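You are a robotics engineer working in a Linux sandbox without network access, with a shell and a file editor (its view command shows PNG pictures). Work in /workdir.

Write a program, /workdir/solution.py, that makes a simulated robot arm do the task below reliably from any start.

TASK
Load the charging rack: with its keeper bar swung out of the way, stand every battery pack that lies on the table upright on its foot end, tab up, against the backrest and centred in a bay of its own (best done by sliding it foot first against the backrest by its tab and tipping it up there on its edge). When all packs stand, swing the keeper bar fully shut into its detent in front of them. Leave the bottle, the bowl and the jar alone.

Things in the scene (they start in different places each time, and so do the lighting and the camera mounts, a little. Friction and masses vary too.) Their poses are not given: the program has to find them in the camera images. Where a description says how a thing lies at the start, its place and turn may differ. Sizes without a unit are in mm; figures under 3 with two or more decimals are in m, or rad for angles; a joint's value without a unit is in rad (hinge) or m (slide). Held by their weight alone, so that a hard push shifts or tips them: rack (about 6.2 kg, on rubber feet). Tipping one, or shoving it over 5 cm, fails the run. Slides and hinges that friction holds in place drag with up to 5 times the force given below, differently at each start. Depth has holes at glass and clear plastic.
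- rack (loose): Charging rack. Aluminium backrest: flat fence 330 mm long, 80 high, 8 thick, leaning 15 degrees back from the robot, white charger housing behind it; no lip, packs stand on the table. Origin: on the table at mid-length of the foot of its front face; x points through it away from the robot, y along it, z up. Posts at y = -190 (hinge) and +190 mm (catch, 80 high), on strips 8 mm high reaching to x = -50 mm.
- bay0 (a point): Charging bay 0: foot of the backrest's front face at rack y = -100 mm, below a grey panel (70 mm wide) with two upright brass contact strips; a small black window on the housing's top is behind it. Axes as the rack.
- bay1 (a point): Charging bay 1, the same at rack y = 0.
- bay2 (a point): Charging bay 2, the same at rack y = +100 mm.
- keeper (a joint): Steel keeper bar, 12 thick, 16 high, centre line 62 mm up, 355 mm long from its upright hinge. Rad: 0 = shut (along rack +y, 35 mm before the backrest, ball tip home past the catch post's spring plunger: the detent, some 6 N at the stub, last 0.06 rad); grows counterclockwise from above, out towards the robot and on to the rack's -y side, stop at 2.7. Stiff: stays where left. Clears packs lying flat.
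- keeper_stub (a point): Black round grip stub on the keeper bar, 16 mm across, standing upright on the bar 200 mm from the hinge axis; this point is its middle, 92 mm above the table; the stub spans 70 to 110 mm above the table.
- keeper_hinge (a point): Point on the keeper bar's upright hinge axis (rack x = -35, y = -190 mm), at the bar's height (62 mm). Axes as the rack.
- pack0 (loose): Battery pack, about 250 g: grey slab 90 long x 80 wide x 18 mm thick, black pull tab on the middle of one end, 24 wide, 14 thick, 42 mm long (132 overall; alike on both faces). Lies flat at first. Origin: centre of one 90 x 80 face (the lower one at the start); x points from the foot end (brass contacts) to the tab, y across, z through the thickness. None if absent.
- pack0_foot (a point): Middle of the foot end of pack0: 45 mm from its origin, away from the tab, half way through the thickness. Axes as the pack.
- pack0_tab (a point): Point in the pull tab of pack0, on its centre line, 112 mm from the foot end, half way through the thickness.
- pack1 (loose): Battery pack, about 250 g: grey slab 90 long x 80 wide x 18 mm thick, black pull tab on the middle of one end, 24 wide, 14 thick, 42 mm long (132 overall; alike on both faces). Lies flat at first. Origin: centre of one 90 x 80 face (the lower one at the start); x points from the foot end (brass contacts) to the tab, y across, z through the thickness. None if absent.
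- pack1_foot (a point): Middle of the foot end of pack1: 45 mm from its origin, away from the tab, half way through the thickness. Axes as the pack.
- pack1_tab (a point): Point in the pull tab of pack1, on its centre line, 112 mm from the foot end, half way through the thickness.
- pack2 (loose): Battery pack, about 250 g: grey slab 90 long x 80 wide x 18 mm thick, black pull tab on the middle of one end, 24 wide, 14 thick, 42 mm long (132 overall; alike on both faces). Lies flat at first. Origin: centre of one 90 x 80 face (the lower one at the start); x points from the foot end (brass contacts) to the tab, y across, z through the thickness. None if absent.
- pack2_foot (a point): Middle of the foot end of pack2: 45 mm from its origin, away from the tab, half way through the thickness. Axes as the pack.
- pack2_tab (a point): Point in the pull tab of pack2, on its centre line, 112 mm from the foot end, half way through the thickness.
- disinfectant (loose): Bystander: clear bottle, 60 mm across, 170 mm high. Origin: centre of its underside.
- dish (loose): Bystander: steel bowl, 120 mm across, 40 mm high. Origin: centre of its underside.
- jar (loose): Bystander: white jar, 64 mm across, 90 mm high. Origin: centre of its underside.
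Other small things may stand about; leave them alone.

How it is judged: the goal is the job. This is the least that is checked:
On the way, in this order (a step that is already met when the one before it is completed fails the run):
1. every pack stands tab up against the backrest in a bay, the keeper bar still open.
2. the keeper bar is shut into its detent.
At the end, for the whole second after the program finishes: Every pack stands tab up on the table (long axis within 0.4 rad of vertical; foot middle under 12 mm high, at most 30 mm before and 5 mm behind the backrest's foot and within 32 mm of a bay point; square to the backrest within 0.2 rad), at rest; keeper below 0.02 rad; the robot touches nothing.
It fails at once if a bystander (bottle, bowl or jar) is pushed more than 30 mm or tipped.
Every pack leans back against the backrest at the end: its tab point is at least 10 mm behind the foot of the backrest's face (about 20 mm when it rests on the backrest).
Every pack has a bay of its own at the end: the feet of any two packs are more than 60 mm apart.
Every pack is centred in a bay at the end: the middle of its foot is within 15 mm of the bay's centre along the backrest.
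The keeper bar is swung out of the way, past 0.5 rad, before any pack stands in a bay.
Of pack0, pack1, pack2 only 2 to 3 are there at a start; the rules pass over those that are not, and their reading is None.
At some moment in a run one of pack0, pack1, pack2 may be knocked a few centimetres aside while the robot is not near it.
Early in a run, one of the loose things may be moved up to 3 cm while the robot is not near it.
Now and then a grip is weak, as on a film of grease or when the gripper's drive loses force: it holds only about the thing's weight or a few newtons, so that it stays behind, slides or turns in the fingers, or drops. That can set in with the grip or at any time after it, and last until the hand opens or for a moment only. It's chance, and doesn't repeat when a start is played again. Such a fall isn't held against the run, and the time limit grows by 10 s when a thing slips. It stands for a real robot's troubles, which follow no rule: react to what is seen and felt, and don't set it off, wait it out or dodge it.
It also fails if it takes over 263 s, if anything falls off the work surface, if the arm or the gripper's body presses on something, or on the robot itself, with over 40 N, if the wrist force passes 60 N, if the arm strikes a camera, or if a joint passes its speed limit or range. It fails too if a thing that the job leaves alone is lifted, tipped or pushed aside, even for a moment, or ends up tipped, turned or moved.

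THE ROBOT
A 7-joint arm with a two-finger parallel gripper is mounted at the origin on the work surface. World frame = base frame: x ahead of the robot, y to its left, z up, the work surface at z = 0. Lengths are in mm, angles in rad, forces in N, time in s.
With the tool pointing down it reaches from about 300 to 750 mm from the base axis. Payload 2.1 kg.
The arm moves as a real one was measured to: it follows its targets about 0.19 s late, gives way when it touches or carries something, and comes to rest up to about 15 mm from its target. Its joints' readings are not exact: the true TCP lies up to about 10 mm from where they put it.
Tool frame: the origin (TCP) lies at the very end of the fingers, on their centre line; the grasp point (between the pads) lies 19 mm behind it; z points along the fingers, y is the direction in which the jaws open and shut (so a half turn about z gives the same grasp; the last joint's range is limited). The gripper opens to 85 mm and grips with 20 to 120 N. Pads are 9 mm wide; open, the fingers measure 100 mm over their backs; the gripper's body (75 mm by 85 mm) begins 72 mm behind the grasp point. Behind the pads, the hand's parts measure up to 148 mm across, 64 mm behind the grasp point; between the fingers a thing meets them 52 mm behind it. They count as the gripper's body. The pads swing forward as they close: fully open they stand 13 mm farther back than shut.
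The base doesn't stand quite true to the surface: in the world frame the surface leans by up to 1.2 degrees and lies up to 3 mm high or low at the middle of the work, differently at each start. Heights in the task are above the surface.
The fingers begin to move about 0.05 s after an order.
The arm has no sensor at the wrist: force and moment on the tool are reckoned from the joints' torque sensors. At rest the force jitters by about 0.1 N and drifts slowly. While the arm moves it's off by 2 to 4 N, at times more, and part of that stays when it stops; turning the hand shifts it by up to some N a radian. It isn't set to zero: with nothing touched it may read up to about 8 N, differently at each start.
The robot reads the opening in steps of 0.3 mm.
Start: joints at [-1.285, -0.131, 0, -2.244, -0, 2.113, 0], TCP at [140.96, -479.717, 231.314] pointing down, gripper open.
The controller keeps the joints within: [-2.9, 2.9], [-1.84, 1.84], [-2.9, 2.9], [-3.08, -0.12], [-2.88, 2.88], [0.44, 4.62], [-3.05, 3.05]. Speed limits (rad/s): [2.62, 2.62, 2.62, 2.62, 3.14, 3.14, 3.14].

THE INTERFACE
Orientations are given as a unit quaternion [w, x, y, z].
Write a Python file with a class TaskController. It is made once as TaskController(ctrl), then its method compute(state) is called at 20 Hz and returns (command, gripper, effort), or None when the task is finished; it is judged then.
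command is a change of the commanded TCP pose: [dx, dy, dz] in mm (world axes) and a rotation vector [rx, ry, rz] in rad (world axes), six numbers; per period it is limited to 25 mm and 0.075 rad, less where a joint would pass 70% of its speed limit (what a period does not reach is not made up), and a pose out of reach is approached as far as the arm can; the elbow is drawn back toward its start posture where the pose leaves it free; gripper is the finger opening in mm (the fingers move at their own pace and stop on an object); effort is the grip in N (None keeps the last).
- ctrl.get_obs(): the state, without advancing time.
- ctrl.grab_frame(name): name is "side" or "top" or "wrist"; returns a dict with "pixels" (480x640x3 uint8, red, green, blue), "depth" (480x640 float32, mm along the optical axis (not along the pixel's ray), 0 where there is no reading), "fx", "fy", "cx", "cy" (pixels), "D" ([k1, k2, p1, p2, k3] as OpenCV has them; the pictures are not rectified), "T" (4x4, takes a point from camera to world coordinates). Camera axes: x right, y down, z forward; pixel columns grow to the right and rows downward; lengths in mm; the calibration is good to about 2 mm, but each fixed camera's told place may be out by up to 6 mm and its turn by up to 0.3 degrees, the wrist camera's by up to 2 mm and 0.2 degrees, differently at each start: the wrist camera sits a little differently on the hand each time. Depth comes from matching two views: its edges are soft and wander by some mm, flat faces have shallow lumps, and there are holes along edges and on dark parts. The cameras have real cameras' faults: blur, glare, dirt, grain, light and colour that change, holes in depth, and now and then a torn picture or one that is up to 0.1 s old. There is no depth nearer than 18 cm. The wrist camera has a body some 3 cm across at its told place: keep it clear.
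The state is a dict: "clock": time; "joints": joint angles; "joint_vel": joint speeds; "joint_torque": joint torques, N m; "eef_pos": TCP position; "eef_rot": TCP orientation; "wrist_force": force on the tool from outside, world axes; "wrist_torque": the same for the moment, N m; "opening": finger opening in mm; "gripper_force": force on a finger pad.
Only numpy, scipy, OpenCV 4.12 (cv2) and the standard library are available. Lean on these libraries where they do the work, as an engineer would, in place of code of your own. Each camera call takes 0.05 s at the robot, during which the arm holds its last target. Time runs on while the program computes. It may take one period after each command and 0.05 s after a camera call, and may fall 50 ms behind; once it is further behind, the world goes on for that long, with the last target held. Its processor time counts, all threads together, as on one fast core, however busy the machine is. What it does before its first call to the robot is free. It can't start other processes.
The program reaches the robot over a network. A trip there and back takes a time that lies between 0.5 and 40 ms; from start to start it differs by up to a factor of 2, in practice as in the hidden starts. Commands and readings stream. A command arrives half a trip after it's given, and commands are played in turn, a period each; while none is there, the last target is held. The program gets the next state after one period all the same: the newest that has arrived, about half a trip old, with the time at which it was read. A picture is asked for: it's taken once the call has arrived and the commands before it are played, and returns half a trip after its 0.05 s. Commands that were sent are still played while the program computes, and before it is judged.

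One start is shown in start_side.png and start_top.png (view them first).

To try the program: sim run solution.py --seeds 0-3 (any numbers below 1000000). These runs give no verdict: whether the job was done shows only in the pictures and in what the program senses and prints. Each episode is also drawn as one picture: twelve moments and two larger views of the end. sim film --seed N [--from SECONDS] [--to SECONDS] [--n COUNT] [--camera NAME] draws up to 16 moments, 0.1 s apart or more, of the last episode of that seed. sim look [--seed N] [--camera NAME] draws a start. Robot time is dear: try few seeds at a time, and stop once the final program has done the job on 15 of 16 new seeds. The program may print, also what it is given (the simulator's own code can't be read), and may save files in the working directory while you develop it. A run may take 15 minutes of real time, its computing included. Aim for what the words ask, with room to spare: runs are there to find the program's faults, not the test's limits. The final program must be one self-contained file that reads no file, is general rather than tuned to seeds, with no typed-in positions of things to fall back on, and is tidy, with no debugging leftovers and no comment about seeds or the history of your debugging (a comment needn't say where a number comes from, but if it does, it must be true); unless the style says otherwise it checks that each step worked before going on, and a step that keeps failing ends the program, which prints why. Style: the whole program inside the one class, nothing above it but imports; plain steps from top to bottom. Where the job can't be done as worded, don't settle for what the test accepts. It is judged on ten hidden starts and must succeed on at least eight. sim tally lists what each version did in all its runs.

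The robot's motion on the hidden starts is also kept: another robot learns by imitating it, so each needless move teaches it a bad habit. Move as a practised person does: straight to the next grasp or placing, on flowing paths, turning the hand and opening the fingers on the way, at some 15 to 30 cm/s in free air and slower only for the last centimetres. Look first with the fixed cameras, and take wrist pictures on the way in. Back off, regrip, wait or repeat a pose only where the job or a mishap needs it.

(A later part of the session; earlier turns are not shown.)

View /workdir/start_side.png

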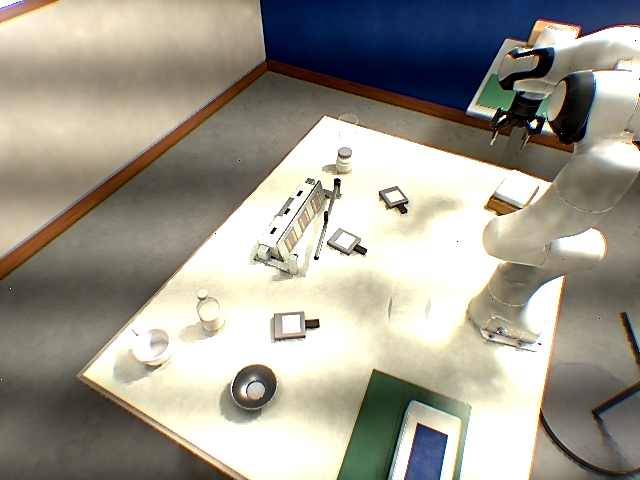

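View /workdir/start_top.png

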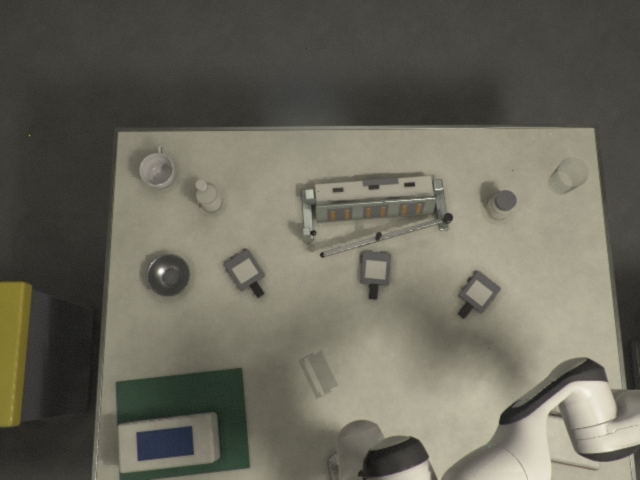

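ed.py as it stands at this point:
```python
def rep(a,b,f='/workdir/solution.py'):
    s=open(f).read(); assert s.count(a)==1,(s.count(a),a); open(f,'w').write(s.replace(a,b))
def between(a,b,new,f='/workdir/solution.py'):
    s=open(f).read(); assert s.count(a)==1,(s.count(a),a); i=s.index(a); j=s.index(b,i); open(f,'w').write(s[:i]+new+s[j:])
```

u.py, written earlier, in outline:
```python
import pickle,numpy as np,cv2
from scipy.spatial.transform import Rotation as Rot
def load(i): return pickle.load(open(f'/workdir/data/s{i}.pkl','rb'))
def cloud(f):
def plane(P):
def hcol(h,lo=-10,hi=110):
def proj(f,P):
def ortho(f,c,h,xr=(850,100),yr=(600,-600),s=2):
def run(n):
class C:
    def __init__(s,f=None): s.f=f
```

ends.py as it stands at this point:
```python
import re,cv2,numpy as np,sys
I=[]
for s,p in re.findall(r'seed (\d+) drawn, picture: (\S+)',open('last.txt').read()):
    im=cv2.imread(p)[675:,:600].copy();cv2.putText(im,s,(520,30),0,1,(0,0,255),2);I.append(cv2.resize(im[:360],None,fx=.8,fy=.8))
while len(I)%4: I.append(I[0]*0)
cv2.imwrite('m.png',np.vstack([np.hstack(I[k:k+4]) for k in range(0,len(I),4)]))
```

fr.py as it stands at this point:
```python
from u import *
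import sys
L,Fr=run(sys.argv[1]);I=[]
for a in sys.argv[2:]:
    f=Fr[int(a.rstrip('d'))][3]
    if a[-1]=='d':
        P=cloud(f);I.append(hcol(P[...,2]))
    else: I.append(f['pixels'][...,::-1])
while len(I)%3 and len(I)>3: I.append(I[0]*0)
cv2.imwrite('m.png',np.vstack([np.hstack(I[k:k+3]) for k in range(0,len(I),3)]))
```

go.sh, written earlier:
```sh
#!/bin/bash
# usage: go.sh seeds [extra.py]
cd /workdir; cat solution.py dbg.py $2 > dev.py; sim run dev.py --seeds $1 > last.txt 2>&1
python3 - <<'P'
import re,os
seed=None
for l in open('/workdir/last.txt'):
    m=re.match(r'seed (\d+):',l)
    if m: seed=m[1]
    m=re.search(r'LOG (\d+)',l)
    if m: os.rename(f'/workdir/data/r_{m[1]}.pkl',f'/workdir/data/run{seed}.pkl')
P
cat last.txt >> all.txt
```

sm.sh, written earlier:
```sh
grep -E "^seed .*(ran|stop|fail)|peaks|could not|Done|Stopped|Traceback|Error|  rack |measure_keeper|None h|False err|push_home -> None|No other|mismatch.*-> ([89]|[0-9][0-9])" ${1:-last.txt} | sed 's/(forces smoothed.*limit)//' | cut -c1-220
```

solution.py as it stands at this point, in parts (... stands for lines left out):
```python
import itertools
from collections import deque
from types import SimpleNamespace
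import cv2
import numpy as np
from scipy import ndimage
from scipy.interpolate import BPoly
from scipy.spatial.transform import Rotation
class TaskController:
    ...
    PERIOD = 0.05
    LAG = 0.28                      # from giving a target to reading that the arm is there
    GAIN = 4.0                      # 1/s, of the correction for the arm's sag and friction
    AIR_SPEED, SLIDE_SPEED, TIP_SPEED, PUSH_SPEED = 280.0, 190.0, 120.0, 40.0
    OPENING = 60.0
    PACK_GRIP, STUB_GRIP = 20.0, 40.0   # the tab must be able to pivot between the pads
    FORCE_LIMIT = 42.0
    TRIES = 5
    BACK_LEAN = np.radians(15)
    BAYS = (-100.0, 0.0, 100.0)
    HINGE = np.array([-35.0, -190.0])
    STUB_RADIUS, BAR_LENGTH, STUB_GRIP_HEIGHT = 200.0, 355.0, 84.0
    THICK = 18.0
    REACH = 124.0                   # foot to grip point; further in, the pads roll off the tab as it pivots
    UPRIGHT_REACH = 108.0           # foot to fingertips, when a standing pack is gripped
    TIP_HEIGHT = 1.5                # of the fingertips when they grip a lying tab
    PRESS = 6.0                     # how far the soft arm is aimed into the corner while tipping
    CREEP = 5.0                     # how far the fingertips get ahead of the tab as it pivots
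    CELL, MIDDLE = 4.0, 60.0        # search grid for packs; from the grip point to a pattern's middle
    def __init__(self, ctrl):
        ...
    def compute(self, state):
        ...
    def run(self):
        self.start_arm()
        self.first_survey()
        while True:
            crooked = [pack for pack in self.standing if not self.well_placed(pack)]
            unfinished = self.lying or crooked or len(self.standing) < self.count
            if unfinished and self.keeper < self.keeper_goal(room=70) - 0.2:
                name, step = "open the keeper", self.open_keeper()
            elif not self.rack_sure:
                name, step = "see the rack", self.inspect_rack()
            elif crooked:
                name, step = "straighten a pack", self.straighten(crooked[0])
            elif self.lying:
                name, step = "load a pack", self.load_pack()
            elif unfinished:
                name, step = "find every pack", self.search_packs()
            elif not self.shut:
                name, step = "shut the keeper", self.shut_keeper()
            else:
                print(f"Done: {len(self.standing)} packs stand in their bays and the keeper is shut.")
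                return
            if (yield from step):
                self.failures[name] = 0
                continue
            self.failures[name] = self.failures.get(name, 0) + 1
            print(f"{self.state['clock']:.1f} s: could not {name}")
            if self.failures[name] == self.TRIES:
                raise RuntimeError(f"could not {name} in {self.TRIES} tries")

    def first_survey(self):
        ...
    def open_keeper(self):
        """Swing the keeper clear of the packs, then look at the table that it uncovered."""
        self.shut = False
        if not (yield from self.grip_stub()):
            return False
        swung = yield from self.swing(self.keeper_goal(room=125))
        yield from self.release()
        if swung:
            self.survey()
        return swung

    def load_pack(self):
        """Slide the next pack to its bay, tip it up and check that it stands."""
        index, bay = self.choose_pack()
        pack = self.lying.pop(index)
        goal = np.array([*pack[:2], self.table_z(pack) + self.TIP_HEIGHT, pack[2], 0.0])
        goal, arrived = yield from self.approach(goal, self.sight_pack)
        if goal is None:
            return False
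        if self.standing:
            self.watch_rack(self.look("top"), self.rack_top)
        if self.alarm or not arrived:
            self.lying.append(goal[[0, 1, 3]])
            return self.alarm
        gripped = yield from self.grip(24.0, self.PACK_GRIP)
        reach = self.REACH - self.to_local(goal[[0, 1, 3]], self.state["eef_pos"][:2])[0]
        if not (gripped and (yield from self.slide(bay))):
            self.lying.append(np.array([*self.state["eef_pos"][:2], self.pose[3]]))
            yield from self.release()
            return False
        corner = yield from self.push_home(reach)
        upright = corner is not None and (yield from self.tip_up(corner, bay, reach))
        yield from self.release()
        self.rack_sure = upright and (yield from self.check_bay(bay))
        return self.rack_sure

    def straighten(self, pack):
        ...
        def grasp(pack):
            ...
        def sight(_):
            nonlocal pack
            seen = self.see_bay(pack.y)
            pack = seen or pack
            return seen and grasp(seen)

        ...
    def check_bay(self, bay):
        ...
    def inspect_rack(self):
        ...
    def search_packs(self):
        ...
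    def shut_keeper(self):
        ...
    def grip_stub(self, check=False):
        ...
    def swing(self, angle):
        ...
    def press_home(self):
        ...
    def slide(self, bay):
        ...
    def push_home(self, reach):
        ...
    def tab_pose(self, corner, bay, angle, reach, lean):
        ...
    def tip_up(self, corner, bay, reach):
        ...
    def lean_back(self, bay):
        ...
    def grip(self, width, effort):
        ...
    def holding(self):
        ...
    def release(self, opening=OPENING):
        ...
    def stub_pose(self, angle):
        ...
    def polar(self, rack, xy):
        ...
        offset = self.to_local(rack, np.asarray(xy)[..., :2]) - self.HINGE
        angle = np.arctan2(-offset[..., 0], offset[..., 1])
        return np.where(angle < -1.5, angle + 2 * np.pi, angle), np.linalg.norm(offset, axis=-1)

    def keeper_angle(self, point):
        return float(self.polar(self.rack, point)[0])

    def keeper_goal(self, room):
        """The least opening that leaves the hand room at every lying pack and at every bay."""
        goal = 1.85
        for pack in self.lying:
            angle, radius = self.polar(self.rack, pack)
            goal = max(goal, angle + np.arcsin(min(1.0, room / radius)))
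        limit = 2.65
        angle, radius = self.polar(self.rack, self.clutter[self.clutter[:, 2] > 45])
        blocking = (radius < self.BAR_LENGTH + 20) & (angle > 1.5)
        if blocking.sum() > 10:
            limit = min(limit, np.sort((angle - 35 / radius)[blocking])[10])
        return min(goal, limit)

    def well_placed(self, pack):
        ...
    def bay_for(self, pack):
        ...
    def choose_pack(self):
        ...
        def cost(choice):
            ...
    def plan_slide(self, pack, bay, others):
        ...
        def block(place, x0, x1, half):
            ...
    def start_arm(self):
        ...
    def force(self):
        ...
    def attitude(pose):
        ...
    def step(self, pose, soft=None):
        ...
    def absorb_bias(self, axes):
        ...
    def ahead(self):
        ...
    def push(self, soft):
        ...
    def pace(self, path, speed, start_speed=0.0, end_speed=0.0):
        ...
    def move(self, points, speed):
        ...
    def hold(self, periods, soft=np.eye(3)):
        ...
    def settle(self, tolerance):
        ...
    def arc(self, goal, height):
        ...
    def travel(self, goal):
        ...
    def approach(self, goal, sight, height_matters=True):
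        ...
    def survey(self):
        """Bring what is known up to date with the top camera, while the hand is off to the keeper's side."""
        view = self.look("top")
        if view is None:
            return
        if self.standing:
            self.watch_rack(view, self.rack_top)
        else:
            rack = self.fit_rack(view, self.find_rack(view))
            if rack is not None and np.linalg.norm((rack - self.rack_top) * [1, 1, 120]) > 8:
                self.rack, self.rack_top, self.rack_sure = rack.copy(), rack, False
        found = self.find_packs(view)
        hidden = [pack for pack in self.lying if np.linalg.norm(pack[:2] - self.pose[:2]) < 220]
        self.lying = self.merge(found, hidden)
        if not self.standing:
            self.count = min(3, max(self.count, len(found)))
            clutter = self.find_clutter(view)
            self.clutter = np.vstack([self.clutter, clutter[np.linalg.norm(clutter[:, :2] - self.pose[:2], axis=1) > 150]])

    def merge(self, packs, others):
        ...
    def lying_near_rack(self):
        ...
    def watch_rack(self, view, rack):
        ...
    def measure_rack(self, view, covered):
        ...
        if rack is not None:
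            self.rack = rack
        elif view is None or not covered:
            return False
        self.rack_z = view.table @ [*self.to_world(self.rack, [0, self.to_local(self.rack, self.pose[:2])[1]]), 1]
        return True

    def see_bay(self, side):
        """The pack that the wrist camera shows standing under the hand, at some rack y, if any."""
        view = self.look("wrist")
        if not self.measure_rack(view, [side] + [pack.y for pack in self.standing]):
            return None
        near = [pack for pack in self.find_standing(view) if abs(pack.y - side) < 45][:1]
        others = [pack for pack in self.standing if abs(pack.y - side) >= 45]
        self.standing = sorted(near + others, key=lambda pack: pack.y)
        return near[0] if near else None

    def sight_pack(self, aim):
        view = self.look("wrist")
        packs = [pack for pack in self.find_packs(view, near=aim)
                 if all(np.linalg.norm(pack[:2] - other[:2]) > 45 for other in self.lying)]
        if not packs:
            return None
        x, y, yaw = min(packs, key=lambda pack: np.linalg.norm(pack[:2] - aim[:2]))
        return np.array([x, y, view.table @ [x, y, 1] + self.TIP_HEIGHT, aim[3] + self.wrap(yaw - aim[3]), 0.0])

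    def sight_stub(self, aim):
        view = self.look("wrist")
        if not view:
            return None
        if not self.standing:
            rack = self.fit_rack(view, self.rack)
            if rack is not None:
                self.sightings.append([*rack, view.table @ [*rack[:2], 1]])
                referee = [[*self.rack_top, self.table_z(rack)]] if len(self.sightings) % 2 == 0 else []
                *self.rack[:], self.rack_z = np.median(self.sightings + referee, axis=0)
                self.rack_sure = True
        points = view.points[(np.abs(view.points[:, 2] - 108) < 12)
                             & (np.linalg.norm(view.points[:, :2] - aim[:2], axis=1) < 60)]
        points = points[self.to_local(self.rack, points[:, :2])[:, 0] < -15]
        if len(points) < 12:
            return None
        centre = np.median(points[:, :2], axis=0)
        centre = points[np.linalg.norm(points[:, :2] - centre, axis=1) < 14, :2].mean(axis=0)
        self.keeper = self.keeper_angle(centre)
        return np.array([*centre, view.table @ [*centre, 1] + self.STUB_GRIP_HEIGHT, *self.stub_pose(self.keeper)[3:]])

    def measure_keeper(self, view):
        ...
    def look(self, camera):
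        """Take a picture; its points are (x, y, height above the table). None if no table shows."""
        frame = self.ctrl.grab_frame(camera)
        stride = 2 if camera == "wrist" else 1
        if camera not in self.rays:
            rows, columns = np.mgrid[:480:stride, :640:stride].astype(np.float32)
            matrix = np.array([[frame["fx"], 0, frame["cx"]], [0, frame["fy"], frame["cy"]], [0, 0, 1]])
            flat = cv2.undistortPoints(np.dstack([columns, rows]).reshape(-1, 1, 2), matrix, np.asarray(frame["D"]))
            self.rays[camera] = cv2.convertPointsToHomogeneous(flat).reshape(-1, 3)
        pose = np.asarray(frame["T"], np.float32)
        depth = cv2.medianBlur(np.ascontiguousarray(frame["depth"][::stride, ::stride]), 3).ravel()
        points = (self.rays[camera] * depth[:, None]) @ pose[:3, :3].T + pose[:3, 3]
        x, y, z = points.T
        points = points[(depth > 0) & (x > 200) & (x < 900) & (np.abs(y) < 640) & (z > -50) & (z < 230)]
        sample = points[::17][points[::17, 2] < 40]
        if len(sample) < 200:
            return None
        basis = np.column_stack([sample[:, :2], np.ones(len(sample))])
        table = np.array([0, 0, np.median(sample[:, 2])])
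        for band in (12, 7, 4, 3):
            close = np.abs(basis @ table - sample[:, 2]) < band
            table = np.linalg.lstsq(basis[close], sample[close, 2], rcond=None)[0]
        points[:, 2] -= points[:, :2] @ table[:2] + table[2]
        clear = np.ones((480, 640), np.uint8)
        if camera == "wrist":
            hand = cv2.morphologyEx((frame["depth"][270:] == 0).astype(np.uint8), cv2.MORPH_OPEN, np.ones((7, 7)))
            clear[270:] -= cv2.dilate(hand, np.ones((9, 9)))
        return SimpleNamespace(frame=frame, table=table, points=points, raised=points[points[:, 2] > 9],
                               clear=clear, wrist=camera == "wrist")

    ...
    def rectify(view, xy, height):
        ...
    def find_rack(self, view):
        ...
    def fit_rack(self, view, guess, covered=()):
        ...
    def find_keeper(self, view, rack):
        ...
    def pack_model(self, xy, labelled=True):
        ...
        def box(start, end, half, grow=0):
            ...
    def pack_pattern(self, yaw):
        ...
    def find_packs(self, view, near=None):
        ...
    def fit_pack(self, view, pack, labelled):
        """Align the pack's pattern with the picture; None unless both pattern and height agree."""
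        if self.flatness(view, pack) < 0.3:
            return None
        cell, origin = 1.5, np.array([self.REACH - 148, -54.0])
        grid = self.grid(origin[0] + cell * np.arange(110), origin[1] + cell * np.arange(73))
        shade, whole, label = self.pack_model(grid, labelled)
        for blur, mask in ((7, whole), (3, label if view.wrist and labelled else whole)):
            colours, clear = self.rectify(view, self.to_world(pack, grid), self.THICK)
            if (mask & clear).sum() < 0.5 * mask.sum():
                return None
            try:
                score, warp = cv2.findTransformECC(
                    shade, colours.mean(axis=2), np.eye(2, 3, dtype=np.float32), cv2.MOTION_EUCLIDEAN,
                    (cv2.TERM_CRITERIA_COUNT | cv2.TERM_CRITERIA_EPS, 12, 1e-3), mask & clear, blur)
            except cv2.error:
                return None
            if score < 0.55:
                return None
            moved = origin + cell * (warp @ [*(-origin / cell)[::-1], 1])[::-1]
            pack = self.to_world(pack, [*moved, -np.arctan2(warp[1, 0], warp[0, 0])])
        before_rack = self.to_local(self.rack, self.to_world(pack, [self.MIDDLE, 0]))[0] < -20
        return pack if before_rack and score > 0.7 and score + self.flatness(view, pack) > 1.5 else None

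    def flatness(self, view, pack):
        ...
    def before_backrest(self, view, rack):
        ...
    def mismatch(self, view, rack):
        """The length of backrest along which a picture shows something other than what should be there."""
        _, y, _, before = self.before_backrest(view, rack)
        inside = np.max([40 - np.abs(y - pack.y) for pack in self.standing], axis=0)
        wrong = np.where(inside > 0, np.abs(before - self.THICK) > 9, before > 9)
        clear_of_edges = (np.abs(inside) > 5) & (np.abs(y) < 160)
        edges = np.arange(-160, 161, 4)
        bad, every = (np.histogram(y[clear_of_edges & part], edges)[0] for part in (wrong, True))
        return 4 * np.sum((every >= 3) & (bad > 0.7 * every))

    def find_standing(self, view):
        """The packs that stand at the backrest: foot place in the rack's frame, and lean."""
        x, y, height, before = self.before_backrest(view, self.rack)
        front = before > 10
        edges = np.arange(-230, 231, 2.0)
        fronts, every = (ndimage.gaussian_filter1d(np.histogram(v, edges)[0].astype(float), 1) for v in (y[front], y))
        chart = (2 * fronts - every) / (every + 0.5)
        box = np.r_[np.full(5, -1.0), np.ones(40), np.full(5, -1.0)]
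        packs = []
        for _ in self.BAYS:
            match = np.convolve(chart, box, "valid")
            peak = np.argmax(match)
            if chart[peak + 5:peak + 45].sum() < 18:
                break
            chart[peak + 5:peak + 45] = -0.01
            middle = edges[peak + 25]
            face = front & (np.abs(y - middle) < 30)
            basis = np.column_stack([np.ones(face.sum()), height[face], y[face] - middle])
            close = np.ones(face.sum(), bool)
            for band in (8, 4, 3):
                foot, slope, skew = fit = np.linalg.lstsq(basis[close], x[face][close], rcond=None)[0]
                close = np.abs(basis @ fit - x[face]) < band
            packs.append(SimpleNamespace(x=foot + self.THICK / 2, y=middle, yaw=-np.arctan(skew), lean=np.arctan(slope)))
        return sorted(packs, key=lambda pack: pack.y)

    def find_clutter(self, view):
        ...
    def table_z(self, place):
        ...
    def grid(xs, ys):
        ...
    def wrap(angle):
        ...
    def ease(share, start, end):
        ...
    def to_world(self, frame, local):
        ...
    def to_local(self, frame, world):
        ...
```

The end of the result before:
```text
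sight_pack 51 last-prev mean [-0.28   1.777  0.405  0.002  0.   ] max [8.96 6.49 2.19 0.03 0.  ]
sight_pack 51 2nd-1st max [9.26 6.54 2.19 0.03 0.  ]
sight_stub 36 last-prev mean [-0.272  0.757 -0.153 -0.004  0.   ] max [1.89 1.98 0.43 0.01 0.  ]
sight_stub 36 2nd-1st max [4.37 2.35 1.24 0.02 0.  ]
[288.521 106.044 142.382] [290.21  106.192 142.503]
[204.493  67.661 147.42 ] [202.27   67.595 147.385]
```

```bash
cd /workdir; python3 - <<'E'
import re,numpy as np
cur=[]
for n,l in enumerate(open('all.txt')):
    if l.startswith('seed') and ':' in l[:9]: s=l.split(':')[0]
    m=re.search(r'sight_pack.*-> \[([^\]]*)\]',l)
    if m: cur.append((l.strip(),np.array(m[1].split(),float)))
    elif 'approach' in l:
        if len(cur)>1 and abs(np.diff([c[1] for c in cur],axis=0)).max()>4.5: print(n,s,*[c[0] for c in cur],sep='\n  ')
        cur=[]
E
python3 - <<'E'
from ed import *
rep("chart = (2 * fronts - every) / (every + 0.5)","chart = np.clip((4 * fronts - every) / (every + 0.5), -1, 1)")
rep("np.abs(before - self.THICK) > 9, before > 9)","np.abs(before - self.THICK) > 12, before > 12)")
rep("(np.abs(inside) > 5)","(np.abs(inside) > 6)")
rep("(bad > 0.7 * every)","(bad > 0.6 * every)")
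rep("[1, 1, 120]) > 8","[1, 1, 120]) > 10")
rep("def see_bay(self, side):","def see_bay(self, side, span=45):")
rep("""        near = [pack for pack in self.find_standing(view) if abs(pack.y - side) < 45][:1]
        others = [pack for pack in self.standing if abs(pack.y - side) >= 45]
""","""        near = sorted((pack for pack in self.find_standing(view) if abs(pack.y - side) < span),
                      key=lambda pack: abs(pack.y - side))[:1]
        others = [pack for pack in self.standing if abs(pack.y - side) >= span]
""")
rep("seen = self.see_bay(pack.y)","seen = self.see_bay(pack.y, span=60)")
rep("if unfinished and self.keeper < self.keeper_goal(room=70) - 0.2:","if unfinished and self.keeper < min(self.keeper_goal(room=75), self.keeper_goal() - 0.2):")
rep("self.keeper_goal(room=125)","self.keeper_goal()")
rep("def keeper_goal(self, room):","def keeper_goal(self, room=125):")
rep("""        pack = self.lying.pop(index)
        goal = np.array([*pack[:2], self.table_z(pack) + self.TIP_HEIGHT, pack[2], 0.0])
        goal, arrived = yield from self.approach(goal, self.sight_pack)
        if goal is None:
            return False
""","""        pack = self.lying.pop(index)
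        goal = np.array([*pack[:2], self.table_z(pack) + self.TIP_HEIGHT, pack[2], 0.0])
        fresh = self.sight_pack(goal, "top") if self.standing else None
        goal, arrived = yield from self.approach(goal if fresh is None else fresh, self.sight_pack)
        if goal is None:
            x, y, yaw = self.to_world(pack, [90, 0, 0])
            yield from self.travel(np.array([x, y, self.table_z(pack) + 240, yaw, 0.0]))
            self.lying = self.merge(self.find_packs(self.look("wrist")), self.lying)
            return False
""")
rep("""    def sight_pack(self, aim):
        view = self.look("wrist")""","""    def sight_pack(self, aim, camera="wrist"):
        \"\"\"The grasp of the lying pack nearest to an aim, leaving out the other known packs.\"\"\"
        view = self.look(camera)""")
rep("""        centre = np.median(points[:, :2], axis=0)
        centre = points[np.linalg.norm(points[:, :2] - centre, axis=1) < 14, :2].mean(axis=0)
""","""        points = points[np.linalg.norm(points[:, :2] - np.median(points[:, :2], axis=0), axis=1) < 14]
        if len(points) < 12:
            return None
        centre = points[:, :2].mean(axis=0)
""")
rep("""    def sight_stub(self, aim):
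""","""    def sight_stub(self, aim):
        \"\"\"The grasp of the stub near an aim. While the rack is empty, the picture also places the rack.\"\"\"
""")
E
cat > t5.py <<'E'
from u import *
from solution import TaskController as TC
from types import SimpleNamespace as S
import glob,re
for seed,ids in((9,(12,23,40,41,42,60)),(8,(14,15,37)),(7,(35,)),(4,(20,21,26))):
    L,Fr=run(seed)
    for i in ids:
        c=TC(C(Fr[i][3]));c.rack=min(L,key=lambda l:abs(l['clock']-Fr[i][1]-.1))['rack'];print(seed,i,[np.round([p.x,p.y,p.yaw,p.lean],2).tolist() for p in c.find_standing(c.look('wrist'))])
for i in range(12):
    d=load(i);c=TC(C());c.ctrl.grab_frame=lambda n:d[n];c.state=d['st'];c.start_arm();c.first_survey();n=len(c.lying);c.lying=[np.array([650,-600,0.])];print(i,n,'limit',round(c.keeper_goal(),2),end='; ')
E
python3 t5.py
```

```text
15
  seed 3
  10.3 sight_pack [5] 56ms -> [ 445.64 -370.98    3.45    0.04    0.  ] h145
  10.4 sight_pack [6] 66ms -> [ 445.98 -369.93    3.64    0.05    0.  ] h106
  10.6 sight_pack [7] 52ms -> [ 440.01 -370.09    3.36    0.06    0.  ] h73
396
  seed 3
  25.0 sight_pack [11] 50ms -> [422.74 280.4    3.48   0.92   0.  ] h179
  25.7 sight_pack [13] 50ms -> [422.21 286.89   5.67   0.9    0.  ] h103
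485
  seed 3
  19.9 sight_pack [10] 40ms -> [416.44 276.7    0.9    0.89   0.  ] h174
  20.6 sight_pack [12] 56ms -> [418.4  281.5    2.96   0.91   0.  ] h99
534
  seed 2
  15.9 sight_pack [10] 37ms -> [456.01  48.67   0.63  -0.43   0.  ] h183
  16.4 sight_pack [11] 39ms -> [452.25  55.21   2.16  -0.42   0.  ] h144
  16.6 sight_pack [12] 51ms -> [457.31  52.13   2.91  -0.4    0.  ] h97
546
  seed 2
  25.1 sight_pack [16] 47ms -> [409.44 373.32   5.89   0.31   0.  ] h170
  25.7 sight_pack [18] 51ms -> [404.81 377.51   7.54   0.33   0.  ] h101
595
  seed 3
  18.4 sight_pack [11] 38ms -> [416.06 275.05   0.95   0.9    0.  ] h176
  19.1 sight_pack [13] 57ms -> [414.24 280.97   2.85   0.9    0.  ] h98
747
  seed 3
  18.5 sight_pack [11] 41ms -> [415.81 275.28   0.93   0.9    0.  ] h176
  19.2 sight_pack [13] 48ms -> [415.58 281.21   2.88   0.87   0.  ] h102
905
  seed 5
  27.9 sight_pack [17] 39ms -> [ 392.72 -296.81   -2.7    -0.56    0.  ] h138
  28.1 sight_pack [18] 44ms -> [ 401.68 -300.6    -2.73   -0.57    0.  ] h95
1255
  seed 9
  33.8 sight_pack [19] 38ms -> [364.41 295.75   5.39   0.24   0.  ] h171
  34.1 sight_pack [20] 39ms -> [373.67 293.8    6.84   0.24   0.  ] h133
  34.4 sight_pack [21] 50ms -> [367.77 297.88   7.23   0.25   0.  ] h99
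9 12 [[-8.55, 0.0, -0.0, 0.01]]
9 23 [[-9.72, -96.0, -0.0, 0.27], [-8.67, 4.0, -0.0, -0.0]]
9 40 [[-8.94, 4.0, -0.01, -0.0], [-10.22, 100.0, 0.01, 0.28]]
9 41 [[-8.37, 2.0, 0.01, -0.01], [-9.96, 98.0, 0.0, 0.28]]
9 42 [[-8.57, 2.0, -0.0, -0.0], [-9.95, 102.0, -0.0, 0.28]]
9 60 [[-9.8, -100.0, 0.0, 0.28], [-9.84, 4.0, 0.0, 0.28], [-9.35, 100.0, 0.0, 0.28]]
8 14 [[-12.93, -30.0, -0.0, 0.3]]
8 15 [[-13.19, -30.0, -0.0, 0.31]]
8 37 [[-10.81, 0.0, 0.0, 0.28], [-9.74, 102.0, 0.0, 0.27]]
7 35 [[-7.43, -100.0, -0.01, 0.27], [-8.61, 2.0, 0.02, 0.27], [-9.06, 100.0, 0.01, 0.27]]
4 20 [[-13.49, -98.0, -0.01, 0.25], [-13.49, 0.0, 0.0, 0.27], [-13.04, 80.0, 0.06, 0.27]]
4 21 [[-13.88, -96.0, -0.0, 0.28], [-14.04, -2.0, 0.0, 0.28], [-13.04, 78.0, 0.07, 0.27]]
4 26 [[-9.47, -100.0, -0.01, 0.28], [-10.09, 4.0, 0.0, 0.28], [-9.7, 98.0, -0.0, 0.28]]
0 2 limit 2.65; 1 2 limit 2.65; 2 3 limit 2.65; 3 2 limit 2.65; 4 3 limit 2.65; 5 3 limit 2.65; 6 2 limit 2.65; 7 3 limit 2.65; 8 2 limit 2.65; 9 3 limit 2.65; 10 3 limit 2.65; 11 3 limit 2.65;
```

```bash
cd /workdir; cat > t6.py <<'E'
from u import *
from solution import TaskController as TC
import sys,itertools
I=[];W=[]
for seed in range(10):
    L,Fr=run(seed);groups=[];last=-9
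    for i,(n,t,tag,f) in enumerate(Fr):
        if n=='wrist' and tag=='approach':
            g=next((l for l in L if l['clock']>t and l['tag']=='grip'),None)
            if g is None or g['clock']-t>2.6 or g['pose'][2]>30: continue
            if not groups or groups[-1][0] is not g: groups.append((g,[]))
            groups[-1][1].append(i)
    for g,ids in groups:
        out=[]
        for i in ids:
            c=TC(C(Fr[i][3]));c.rack=g['rack'];r=c.sight_pack(g['pose'])
            out.append(None if r is None else c.to_local(g['pose'][[0,1,3]],r[[0,1,3]]).round(2))
            if r is not None and (seed,i) in((5,17),(5,18),(9,20),(2,18),(9,21),(9,19)):
                col,cl=c.rectify(c.look('wrist'),c.to_world(r[[0,1,3]],c.grid(np.arange(-24,140,.4),np.arange(-54,54,.4))),18)
                im=np.clip(col[...,::-1]*1.5,0,255).astype(np.uint8);im[cl==0,2]=160
                cv2.rectangle(im,(int(26/.4),int((24+49.5)/.4)),(int(82/.4),int((24+99.5)/.4)),(0,255,0));I.append(im)
        ok=[o for o in out if o is not None];sp=np.ptp([o[0] for o in ok]);W.append(sp)
        if sp>3 or out[-1] is None: print(seed,ids,[None if o is None else o.tolist() for o in out])
print(len(W),np.mean(W),max(W));cv2.imwrite('m.png',np.hstack(I))
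E
python3 t6.py
```

View /workdir/m.png

```text
1 [11, 12, 13] [[5.98, -0.2, -0.0], [2.24, 2.11, -0.03], [-0.07, 0.17, -0.0]]
2 [10, 11, 12] [[0.15, -3.69, -0.02], [-5.87, 0.95, -0.02], [0.02, 0.25, -0.0]]
3 [11, 12, 13] [[-4.18, -3.15, 0.02], None, [0.85, -2.86, 0.05]]
4 [16, 17, 18] [None, [-0.05, -0.05, 0.0], None]
6 [8, 9, 10] [[-2.91, -0.84, 0.0], [0.14, -1.57, -0.0], [-0.08, -0.12, 0.0]]
7 [16, 17, 18] [[-4.42, -5.96, 0.03], [-1.33, -3.18, 0.02], [-0.04, 0.34, -0.01]]
7 [22, 23, 24] [[-3.63, -6.71, 0.02], [-1.2, -4.31, 0.03], [-0.27, -0.84, 0.01]]
31 2.016451612903226 6.050000000000001
```

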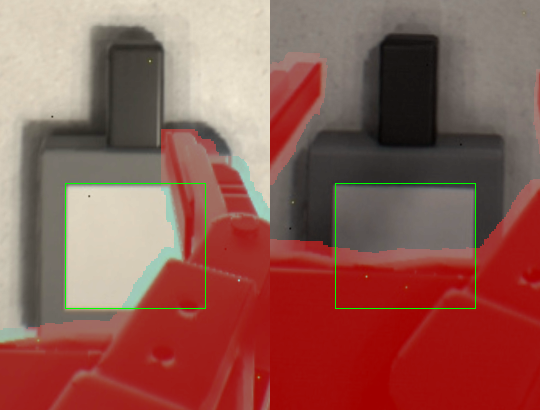

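```bash
cd /workdir; cat > t7.py <<'E'
from u import *
import sys,time,importlib.util
def mk(edits):
    s=open('solution.py').read()
    for a,b in edits: assert a in s,a; s=s.replace(a,b)
    d={};exec(s,d);return d['TaskController']
cases=[]
for seed in range(10):
    L,Fr=run(seed)
    for i,(n,t,tag,f) in enumerate(Fr):
        if n=='wrist' and tag=='approach':
            g=next((l for l in L if l['clock']>t and l['tag']=='grip'),None)
            if g is None or g['clock']-t>2.6 or g['pose'][2]>30: continue
            cases.append((seed,i,f,g))
P="for blur, mask in ((7, whole), (3, label if view.wrist and labelled else whole)):"
V={'base':[],
 '3pass':[(P,"for blur, mask in ((7, whole), (7,label), (3, label)):")],
 'it30':[("12, 1e-3","30, 1e-4")],
 '3pass+dil':[(P,"for blur, mask in ((7, whole), (7,label), (3, label)):"),("np.ones((9, 9))","np.ones((17, 17))")],
 'fill':[(P,"for blur, mask in ((7, whole), (7,label), (3, label)):"),("shade, colours.mean(axis=2), np.eye","shade, np.where(clear, colours.mean(axis=2), np.polyval(np.polyfit(shade[mask & clear > 0], colours.mean(axis=2)[mask & clear > 0], 1), shade)).astype(np.float32), np.eye")],
}
for name,ed in V.items():
    TC=mk(ed);c=TC(C());rng=np.random.default_rng(0);E=[];none=0;bad=[];T=time.process_time()
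    for seed,i,f,g in cases:
        c.ctrl.f=f;c.rays={};c.rack=g['rack'];v=c.look('wrist');c.look0=v;R=[]
        for k in range(4):
            P_=c.find_packs(v,near=g['pose']+np.r_[rng.uniform(-8,8,2),0,0,0]);P_=[c.to_local(g['pose'][[0,1,3]],p) for p in P_];P_=[p for p in P_ if np.hypot(*p[:2])<45]
            if P_:R.append(P_[0])
            else:none+=1
        if R:
            e=np.ptp(R,axis=0);E.append(e)
            if e[0]>1.5:bad.append((seed,i,np.array(R)[:,0].round(0).tolist()))
    print(name,len(cases),'none',none,np.mean(E,0),np.max(E,0),round(time.process_time()-T),bad)
E
OMP_NUM_THREADS=1 python3 t7.py
```

```text
base 93 none 36 [0.195 0.478 0.007] [9.953 7.309 0.122] 9 [(3, 13, [1.0, -1.0, -1.0, -9.0])]
3pass 93 none 47 [0.042 0.202 0.003] [0.327 1.192 0.017] 10 []
it30 93 none 35 [0.081 0.34  0.005] [0.435 2.004 0.027] 11 []
3pass+dil 93 none 76 [0.043 0.226 0.003] [0.34  1.662 0.024] 9 []
fill 93 none 47 [0.048 0.192 0.003] [0.381 0.926 0.013] 11 []
<string>:958: RankWarning: Polyfit may be poorly conditioned
```

```bash
cd /workdir; python3 - <<'E'
from ed import *
rep("        for blur, mask in ((7, whole), (3, label if view.wrist and labelled else whole)):\n","""        fine = label if view.wrist and labelled else whole      # the label is free of shadows and side faces
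        for blur, mask in ((7, whole), (3, fine), (3, fine)):
""")
rep("12, 1e-3","20, 3e-4")
rep("            if score < 0.55:\n","            if score < 0.5:\n")
s=open('t7.py').read();i=s.index("V={");j=s.index("for name");open('t7.py','w').write(s[:i]+"V={'base':[]}\n"+s[j:])
E
OMP_NUM_THREADS=1 python3 t7.py; python3 t6.py; ./go.sh 10-15; bash sm.sh | grep -v "None h"; python3 ends.py
```

View /workdir/m.png

```text
base 93 none 47 [0.027 0.111 0.001] [0.185 1.644 0.015] 10 []
1 [11, 12, 13] [[5.97, -0.06, -0.01], [2.23, 2.13, -0.03], [-0.09, 0.49, -0.01]]
2 [10, 11, 12] [[0.13, -3.7, -0.02], [-5.87, 0.87, -0.02], [-0.0, 0.38, -0.0]]
3 [26, 27, 28] [None, [0.22, -2.75, 0.01], None]
4 [16, 17, 18] [None, [-0.11, -0.05, 0.0], None]
6 [8, 9, 10] [[-2.98, -0.78, 0.0], [0.15, -1.71, -0.0], [-0.03, -0.24, 0.0]]
7 [16, 17, 18] [[-4.45, -5.98, 0.03], [-0.91, -3.12, 0.03], [0.17, 0.19, -0.0]]
7 [22, 23, 24] [[-3.68, -6.91, 0.02], [-1.25, -4.25, 0.03], [-0.19, -0.21, 0.01]]
31 1.8454838709677417 6.06
seed 10: ran (46.07 s, 0.39 s of it while the program computed)
  peaks : {'wrist_N': 18.37, 'joint_speed': 0.46}
        44.5 measure_keeper [28] 0ms -> 0.007940221083950785 
          rack [702.03 -35.39  -0.09] [] [[-7.96, -98.0, 0.02, 0.29], [-8.57, 0.0, 0.01, 0.28], [-8.77, 102.0, 0.0, 0.28]]
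    Done: 3 packs stand in their bays and the keeper is shut.
seed 11: ran (47.22 s, 0.4 s of it while the program computed)
  peaks : {'wrist_N': 19.55, 'joint_speed': 0.46}
        45.6 measure_keeper [28] 4ms -> 0.005259161368562964 
          rack [ 627.93 -122.51   -0.12] [] [[-8.39, -98.0, 0.01, 0.28], [-9.25, 2.0, 0.02, 0.28], [-8.46, 102.0, 0.02, 0.26]]
    Done: 3 packs stand in their bays and the keeper is shut.
seed 12: ran (45.12 s, 0.53 s of it while the program computed)
  peaks : {'wrist_N': 15.93, 'joint_speed': 0.47}
        43.5 measure_keeper [28] 4ms -> 0.007180553700961818 
          rack [700.75 -33.72  -0.08] [] [[-8.02, -96.0, 0.01, 0.27], [-8.29, 0.0, 0.02, 0.26], [-8.26, 102.0, 0.01, 0.25]]
    Done: 3 packs stand in their bays and the keeper is shut.
seed 13: ran (47.12 s, 0.5 s of it while the program computed)
  peaks : {'wrist_N': 16.05, 'joint_speed': 0.47}
        45.5 measure_keeper [28] 4ms -> 0.0009728334008562235 
          rack [700.9   52.9   -0.05] [] [[-9.85, -102.0, 0.01, 0.29], [-11.21, 6.0, 0.01, 0.3], [-10.95, 102.0, -0.0, 0.3]]
    Done: 3 packs stand in their bays and the keeper is shut.
seed 14: ran (52.22 s, 0.55 s of it while the program computed)
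  peaks : {'wrist_N': 20.13, 'joint_speed': 0.45}
        50.6 measure_keeper [35] 4ms -> -0.00016662312433599405 
          rack [695.43  36.23   0.13] [] [[-10.16, -102.0, -0.0, 0.28], [-8.53, 4.0, 0.01, 0.26], [-9.14, 102.0, -0.0, 0.27]]
    Done: 3 packs stand in their bays and the keeper is shut.
seed 15: ran (48.33 s, 0.57 s of it while the program computed)
  peaks : {'wrist_N': 16.82, 'joint_speed': 0.46}
          rack [704.11 -27.32  -0.11] [[519.4, -140.0, 1.6], [411.1, 346.7, 1.2]] []
    18.7 s: could not load a pack
        46.7 measure_keeper [34] 4ms -> -0.003846815293556281 
          rack [703.59 -28.77  -0.11] [] [[-10.23, 0.0, 0.0, 0.27], [-10.54, 100.0, -0.0, 0.28]]
    Done: 2 packs stand in their bays and the keeper is shut.
```

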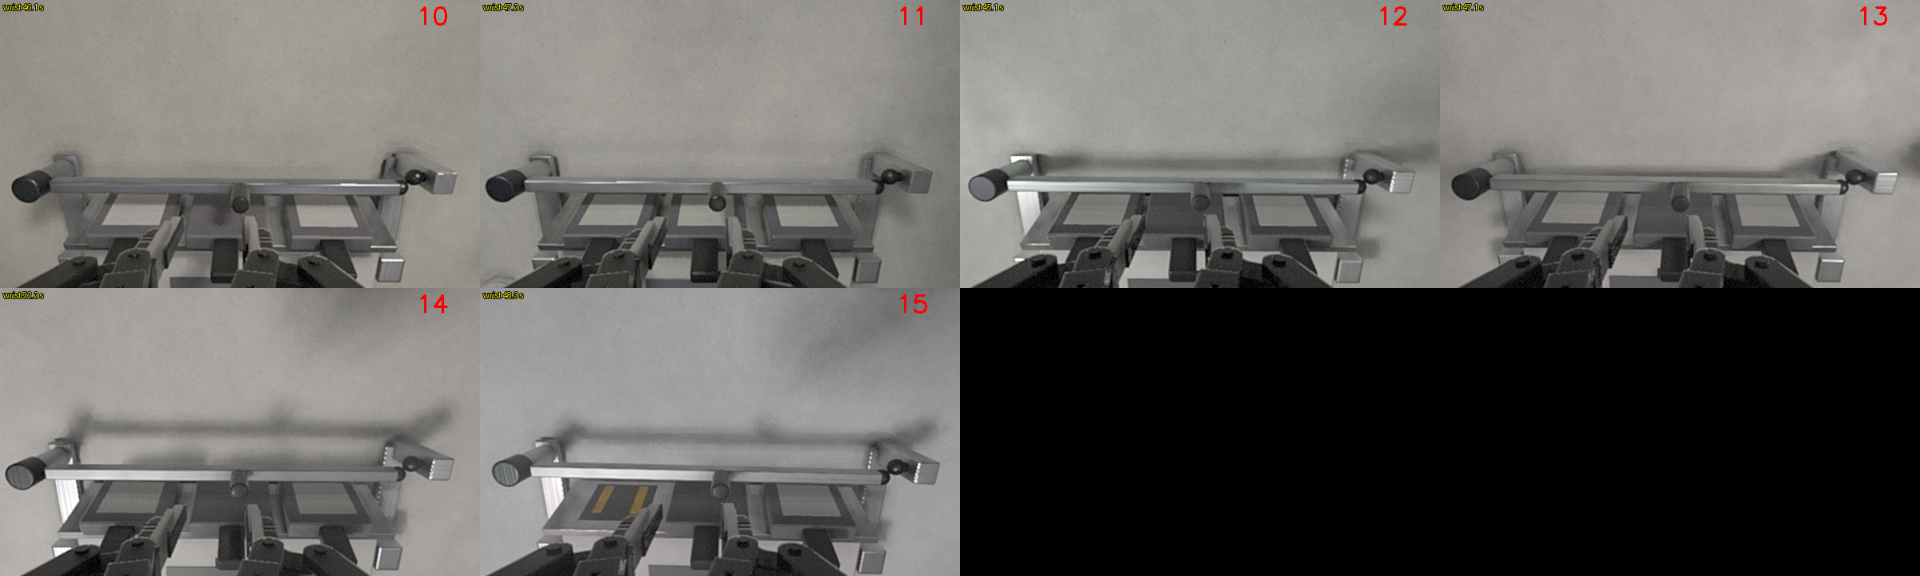

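```bash
cd /workdir; awk '/^seed 15:/,0' last.txt | awk '$1+0<30' | cut -c1-200 | head -48; awk '/^seed 14:/,/^seed 15:/' last.txt | grep -E "see_bay|straighten|tip_up|push_home" | sed 's/ly\[.*st\[/st[/'| cut -c1-170; python3 fr.py 15 0 5 6 10 12 14
```

View /workdir/m.png

```text
seed 15: ran (48.33 s, 0.57 s of it while the program computed)
  peaks (forces smoothed over 0.04 s; joint_speed as a share of its limit): {'wrist_N': 16.82, 'joint_speed': 0.46}
  printed:
         0.0 first_survey [1] 427ms -> None rack[694.65 -15.93  -0.14] z-5.6 sureFalse ly[[410.5, 346.9, 1.2]] st[]
         2.5 sight_stub [2] 25ms -> [480.85 -90.97  82.88  -0.62   0.  ] h149 rack[694.65 -15.93  -0.14] False
         2.7 sight_stub [3] 25ms -> [481.97 -88.32  83.25  -0.63   0.  ] h96 rack[694.65 -15.93  -0.14] False
         3.0 sight_stub [4] 25ms -> [481.33 -87.76  83.02  -0.63   0.  ] h57 rack[694.65 -15.93  -0.14] False
      0.0-  3.7 approach -> (array([481.33, -87.76,  83.02,  -0.63,   0.  ]), np.True_) err[3.29 0.11 3.23] F[-2.65  0.9   1.07] op60 k1.076
      3.7-  4.2 grip -> True err[ 3.11 -0.17 -2.2 ] F[-2.32  0.71  3.87] op14 k1.076
      4.2-  5.6 swing -> True err[-1.27  9.52  4.54] F[2.03 0.98 2.94] op14 k1.800
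      5.6-  6.0 release -> None err[-0.7  -1.62  0.7 ] F[-0.19 -1.4  -0.13] op36 k1.800
         6.0 survey [5] 244ms -> None rack[694.65 -15.93  -0.14] z-5.6 sureFalse ly[[429.0, -48.1, 0.0], [411.1, 346.7, 1.2]] st[]
          rack [704.11 -27.32  -0.11] [[519.4, -140.0, 1.6], [411.1, 346.7, 1.2]] []
      6.0-  8.1 inspect_rack -> True err[-2.2  -1.75 -2.93] F[ 0.9  -1.11  0.23] op60 k1.800
         9.7 sight_stub [7] 23ms -> [ 441.35 -229.45   80.94    0.08    0.  ] h151 rack[704.11 -27.32  -0.11] True
        10.0 sight_stub [8] 16ms -> [ 439.58 -227.63   80.96    0.07    0.  ] h93 rack[704.11 -27.32  -0.11] True
        10.2 sight_stub [9] 14ms -> [ 439.21 -226.22   81.18    0.07    0.  ] h56 rack[704.11 -27.32  -0.11] True
      8.1- 11.3 approach -> (array([ 439.21, -226.22,   81.18,    0.07,    0.  ]), np.True_) err[-2.89 -0.75 -2.38] F[-0.57 -1.91  0.96] op60 k1.751
     11.3- 11.8 grip -> True err[-2.    0.5  -2.22] F[-2.21  0.86  2.31] op14 k1.751
     11.8- 12.9 swing -> True err[-5.5   6.28 -5.19] F[ 0.9   3.47 -2.06] op14 k2.147
     12.9- 13.3 release -> None err[-0.18 -1.38 -1.92] F[ 1.22  0.63 -0.55] op36 k2.147
        13.3 survey [10] 269ms -> None rack[704.11 -27.32  -0.11] z3.9 sureTrue ly[[428.8, -48.3, 0.0], [410.7, 346.8, 1.2]] st[]
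        16.1 sight_pack [11] 28ms -> None h165
        16.4 sight_pack [12] 25ms -> None h131
        16.6 sight_pack [13] 33ms -> None h113
        16.7 sight_pack [14] 46ms -> None h92
        16.9 sight_pack [15] 42ms -> None h77
        17.0 sight_pack [16] 25ms -> None h67
     13.3- 17.0 approach -> (None, False) err[-0.78 -1.18 -1.32] F[ 1.06 -1.22 -0.59] op60 k2.147
    18.7 s: could not load a pack
        19.6 sight_pack [18] 30ms -> [428.56 341.89   7.16   1.27   0.  ] h221
        19.9 sight_pack [19] 46ms -> [426.15 342.91   7.54   1.27   0.  ] h149
        20.2 sight_pack [20] 46ms -> [424.48 343.15   7.54   1.27   0.  ] h99
     18.7- 21.2 approach -> (array([424.48, 343.15,   7.54,   1.27,   0.  ]), np.True_) err[-2.81 -1.88 -1.66] F[ 1.03 -1.18 -1.14] op60 k2.147
     21.2- 21.6 grip -> True err[0.67 0.16 0.58] F[-1.57 -1.41  3.27] op23 k2.147
     21.6- 24.8 slide -> True err[-20.45   2.02   3.17] F[-1.25  1.65  0.13] op23 k2.147
     24.8- 25.5 push_home -> -0.23163098322577014 err[-13.42   4.82  -0.55] F[-3.18  1.98  0.61] op23 k2.147
        27.8 see_bay [21] 19ms -> True rack[705.15 -30.46  -0.11] z4.0 sureTrue ly[[428.8, -48.3, 0.0]] st[[-9.17, 102.0, 0.0, 0.24]]
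     25.5- 27.8 tip_up -> True err[-9.13  0.4  -2.93] F[-1.6   2.12  0.99] op23 k2.147
     27.8- 28.2 release -> None err[-1.55 -0.73 -2.37] F[0.03 1.66 0.64] op45 k2.147
        28.2 see_bay [22] 18ms -> True rack[705.1  -30.45  -0.11] z3.9 sureTrue ly[[428.8, -48.3, 0.0]] st[[-9.38, 102.0, 0.01, 0.26]]
        28.2 sight_pack [23] 72ms -> None h119
        29.8 sight_pack [24] 55ms -> [442.61 -67.16   0.     0.07   0.  ] h183
     28.2- 31.5 approach -> (array([439.69, -61.93,   0.64,   0.07,   0.  ]), np.True_) err[-2.2  -1.21 -2.02] F[-0.2   1.75  1.08] op60 k2.147
          rack [703.59 -28.77  -0.11] [] [[-10.23, 0.0, 0.0, 0.27], [-10.54, 100.0, -0.0, 0.28]]
    Done: 2 packs stand in their bays and the keeper is shut.
    LOG 540559068
seed 10 drawn, picture: /workdir/pics/film_37_10.png
     13.7- 14.2 push_home -> -10.795361999520836 err[-15.04  -3.81  -2.34] F[-3.79 -0.43 -1.39] op22 k2.166
        16.5 see_bay [8] 31ms -> True rack[692.23  34.79   0.13] z8.0 sureTrue st[[-12.04, -104.0, -0.0, 0.29]]
     14.2- 16.5 tip_up -> True err[-6.47 -2.48 13.84] F[-2.42 -3.57  7.11] op22 k2.166
        16.9 see_bay [9] 26ms -> True rack[692.13  34.77   0.13] z8.1 sureTrue st[[-11.3, -110.0, 0.01, 0.28]]
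        17.2 see_bay [10] 23ms -> True rack[692.07  34.77   0.13] z8.1 sureTrue st[[-11.24, -110.0, 0.01, 0.28]]
        17.5 see_bay [11] 23ms -> True rack[692.24  34.79   0.13] z8.1 sureTrue st[[-11.37, -110.0, 0.01, 0.28]]
        18.4 see_bay [12] 18ms -> True rack[692.56  33.82   0.13] z8.3 sureTrue st[[-11.22, -110.0, 0.02, 0.28]]
        19.2 see_bay [13] 20ms -> True rack[692.59  33.32   0.13] z8.5 sureTrue st[[-11.49, -110.0, 0.01, 0.28]]
        19.3 see_bay [14] 18ms -> True rack[692.36  34.3    0.13] z8.8 sureTrue st[[-11.38, -108.0, 0.0, 0.28]]
        22.6 see_bay [15] 24ms -> True rack[692.16  35.79   0.13] z8.9 sureTrue st[[-9.85, -98.0, -0.0, 0.27]]
        23.0 see_bay [16] 29ms -> True rack[691.8   36.24   0.13] z8.7 sureTrue st[[-9.63, -102.0, -0.0, 0.26]]
     17.8- 23.0 straighten -> True err[-4.2  -1.21  1.21] F[-0.11 -0.12  0.33] op46 k2.166
     27.6- 28.5 push_home -> 4.124755218485731 err[-12.92  -2.25  -2.03] F[-3.93 -0.24 -1.02] op23 k2.166
        30.8 see_bay [22] 17ms -> True rack[695.49  35.73   0.13] z7.1 sureTrue st[[-9.63, -102.0, -0.0, 0.26], [-9.23, 4.0, -0.0, 0.25]]
     28.5- 30.8 tip_up -> True err[-10.49  -0.52  -3.34] F[ 0.2  -0.07 -1.24] op23 k2.166
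        31.2 see_bay [23] 24ms -> True rack[695.43  36.23   0.13] z7.0 sureTrue st[[-9.63, -102.0, -0.0, 0.26], [-9.27, 6.0, -0.01, 0.26]]
     36.7- 37.7 push_home -> 5.4368090490118135 err[-15.82  -1.66  -0.25] F[-7.55 -0.5   0.72] op23 k2.166
        40.0 see_bay [29] 15ms -> True rack[695.43  36.23   0.13] z6.3 sureTrue st[[-9.63, -102.0, -0.0, 0.26], [-9.27, 6.0, -0.01, 0.26], [-5.98, 100.0, -0.0, 0.25]]
     37.7- 40.0 tip_up -> True err[-10.78  -1.72  -5.14] F[-1.71  0.2  -2.7 ] op23 k2.166
        40.4 see_bay [30] 18ms -> True rack[695.43  36.23   0.13] z6.1 sureTrue st[[-9.63, -102.0, -0.0, 0.26], [-9.27, 6.0, -0.01, 0.26], [-6.17, 100.0, -0.01, 0.26]]
```

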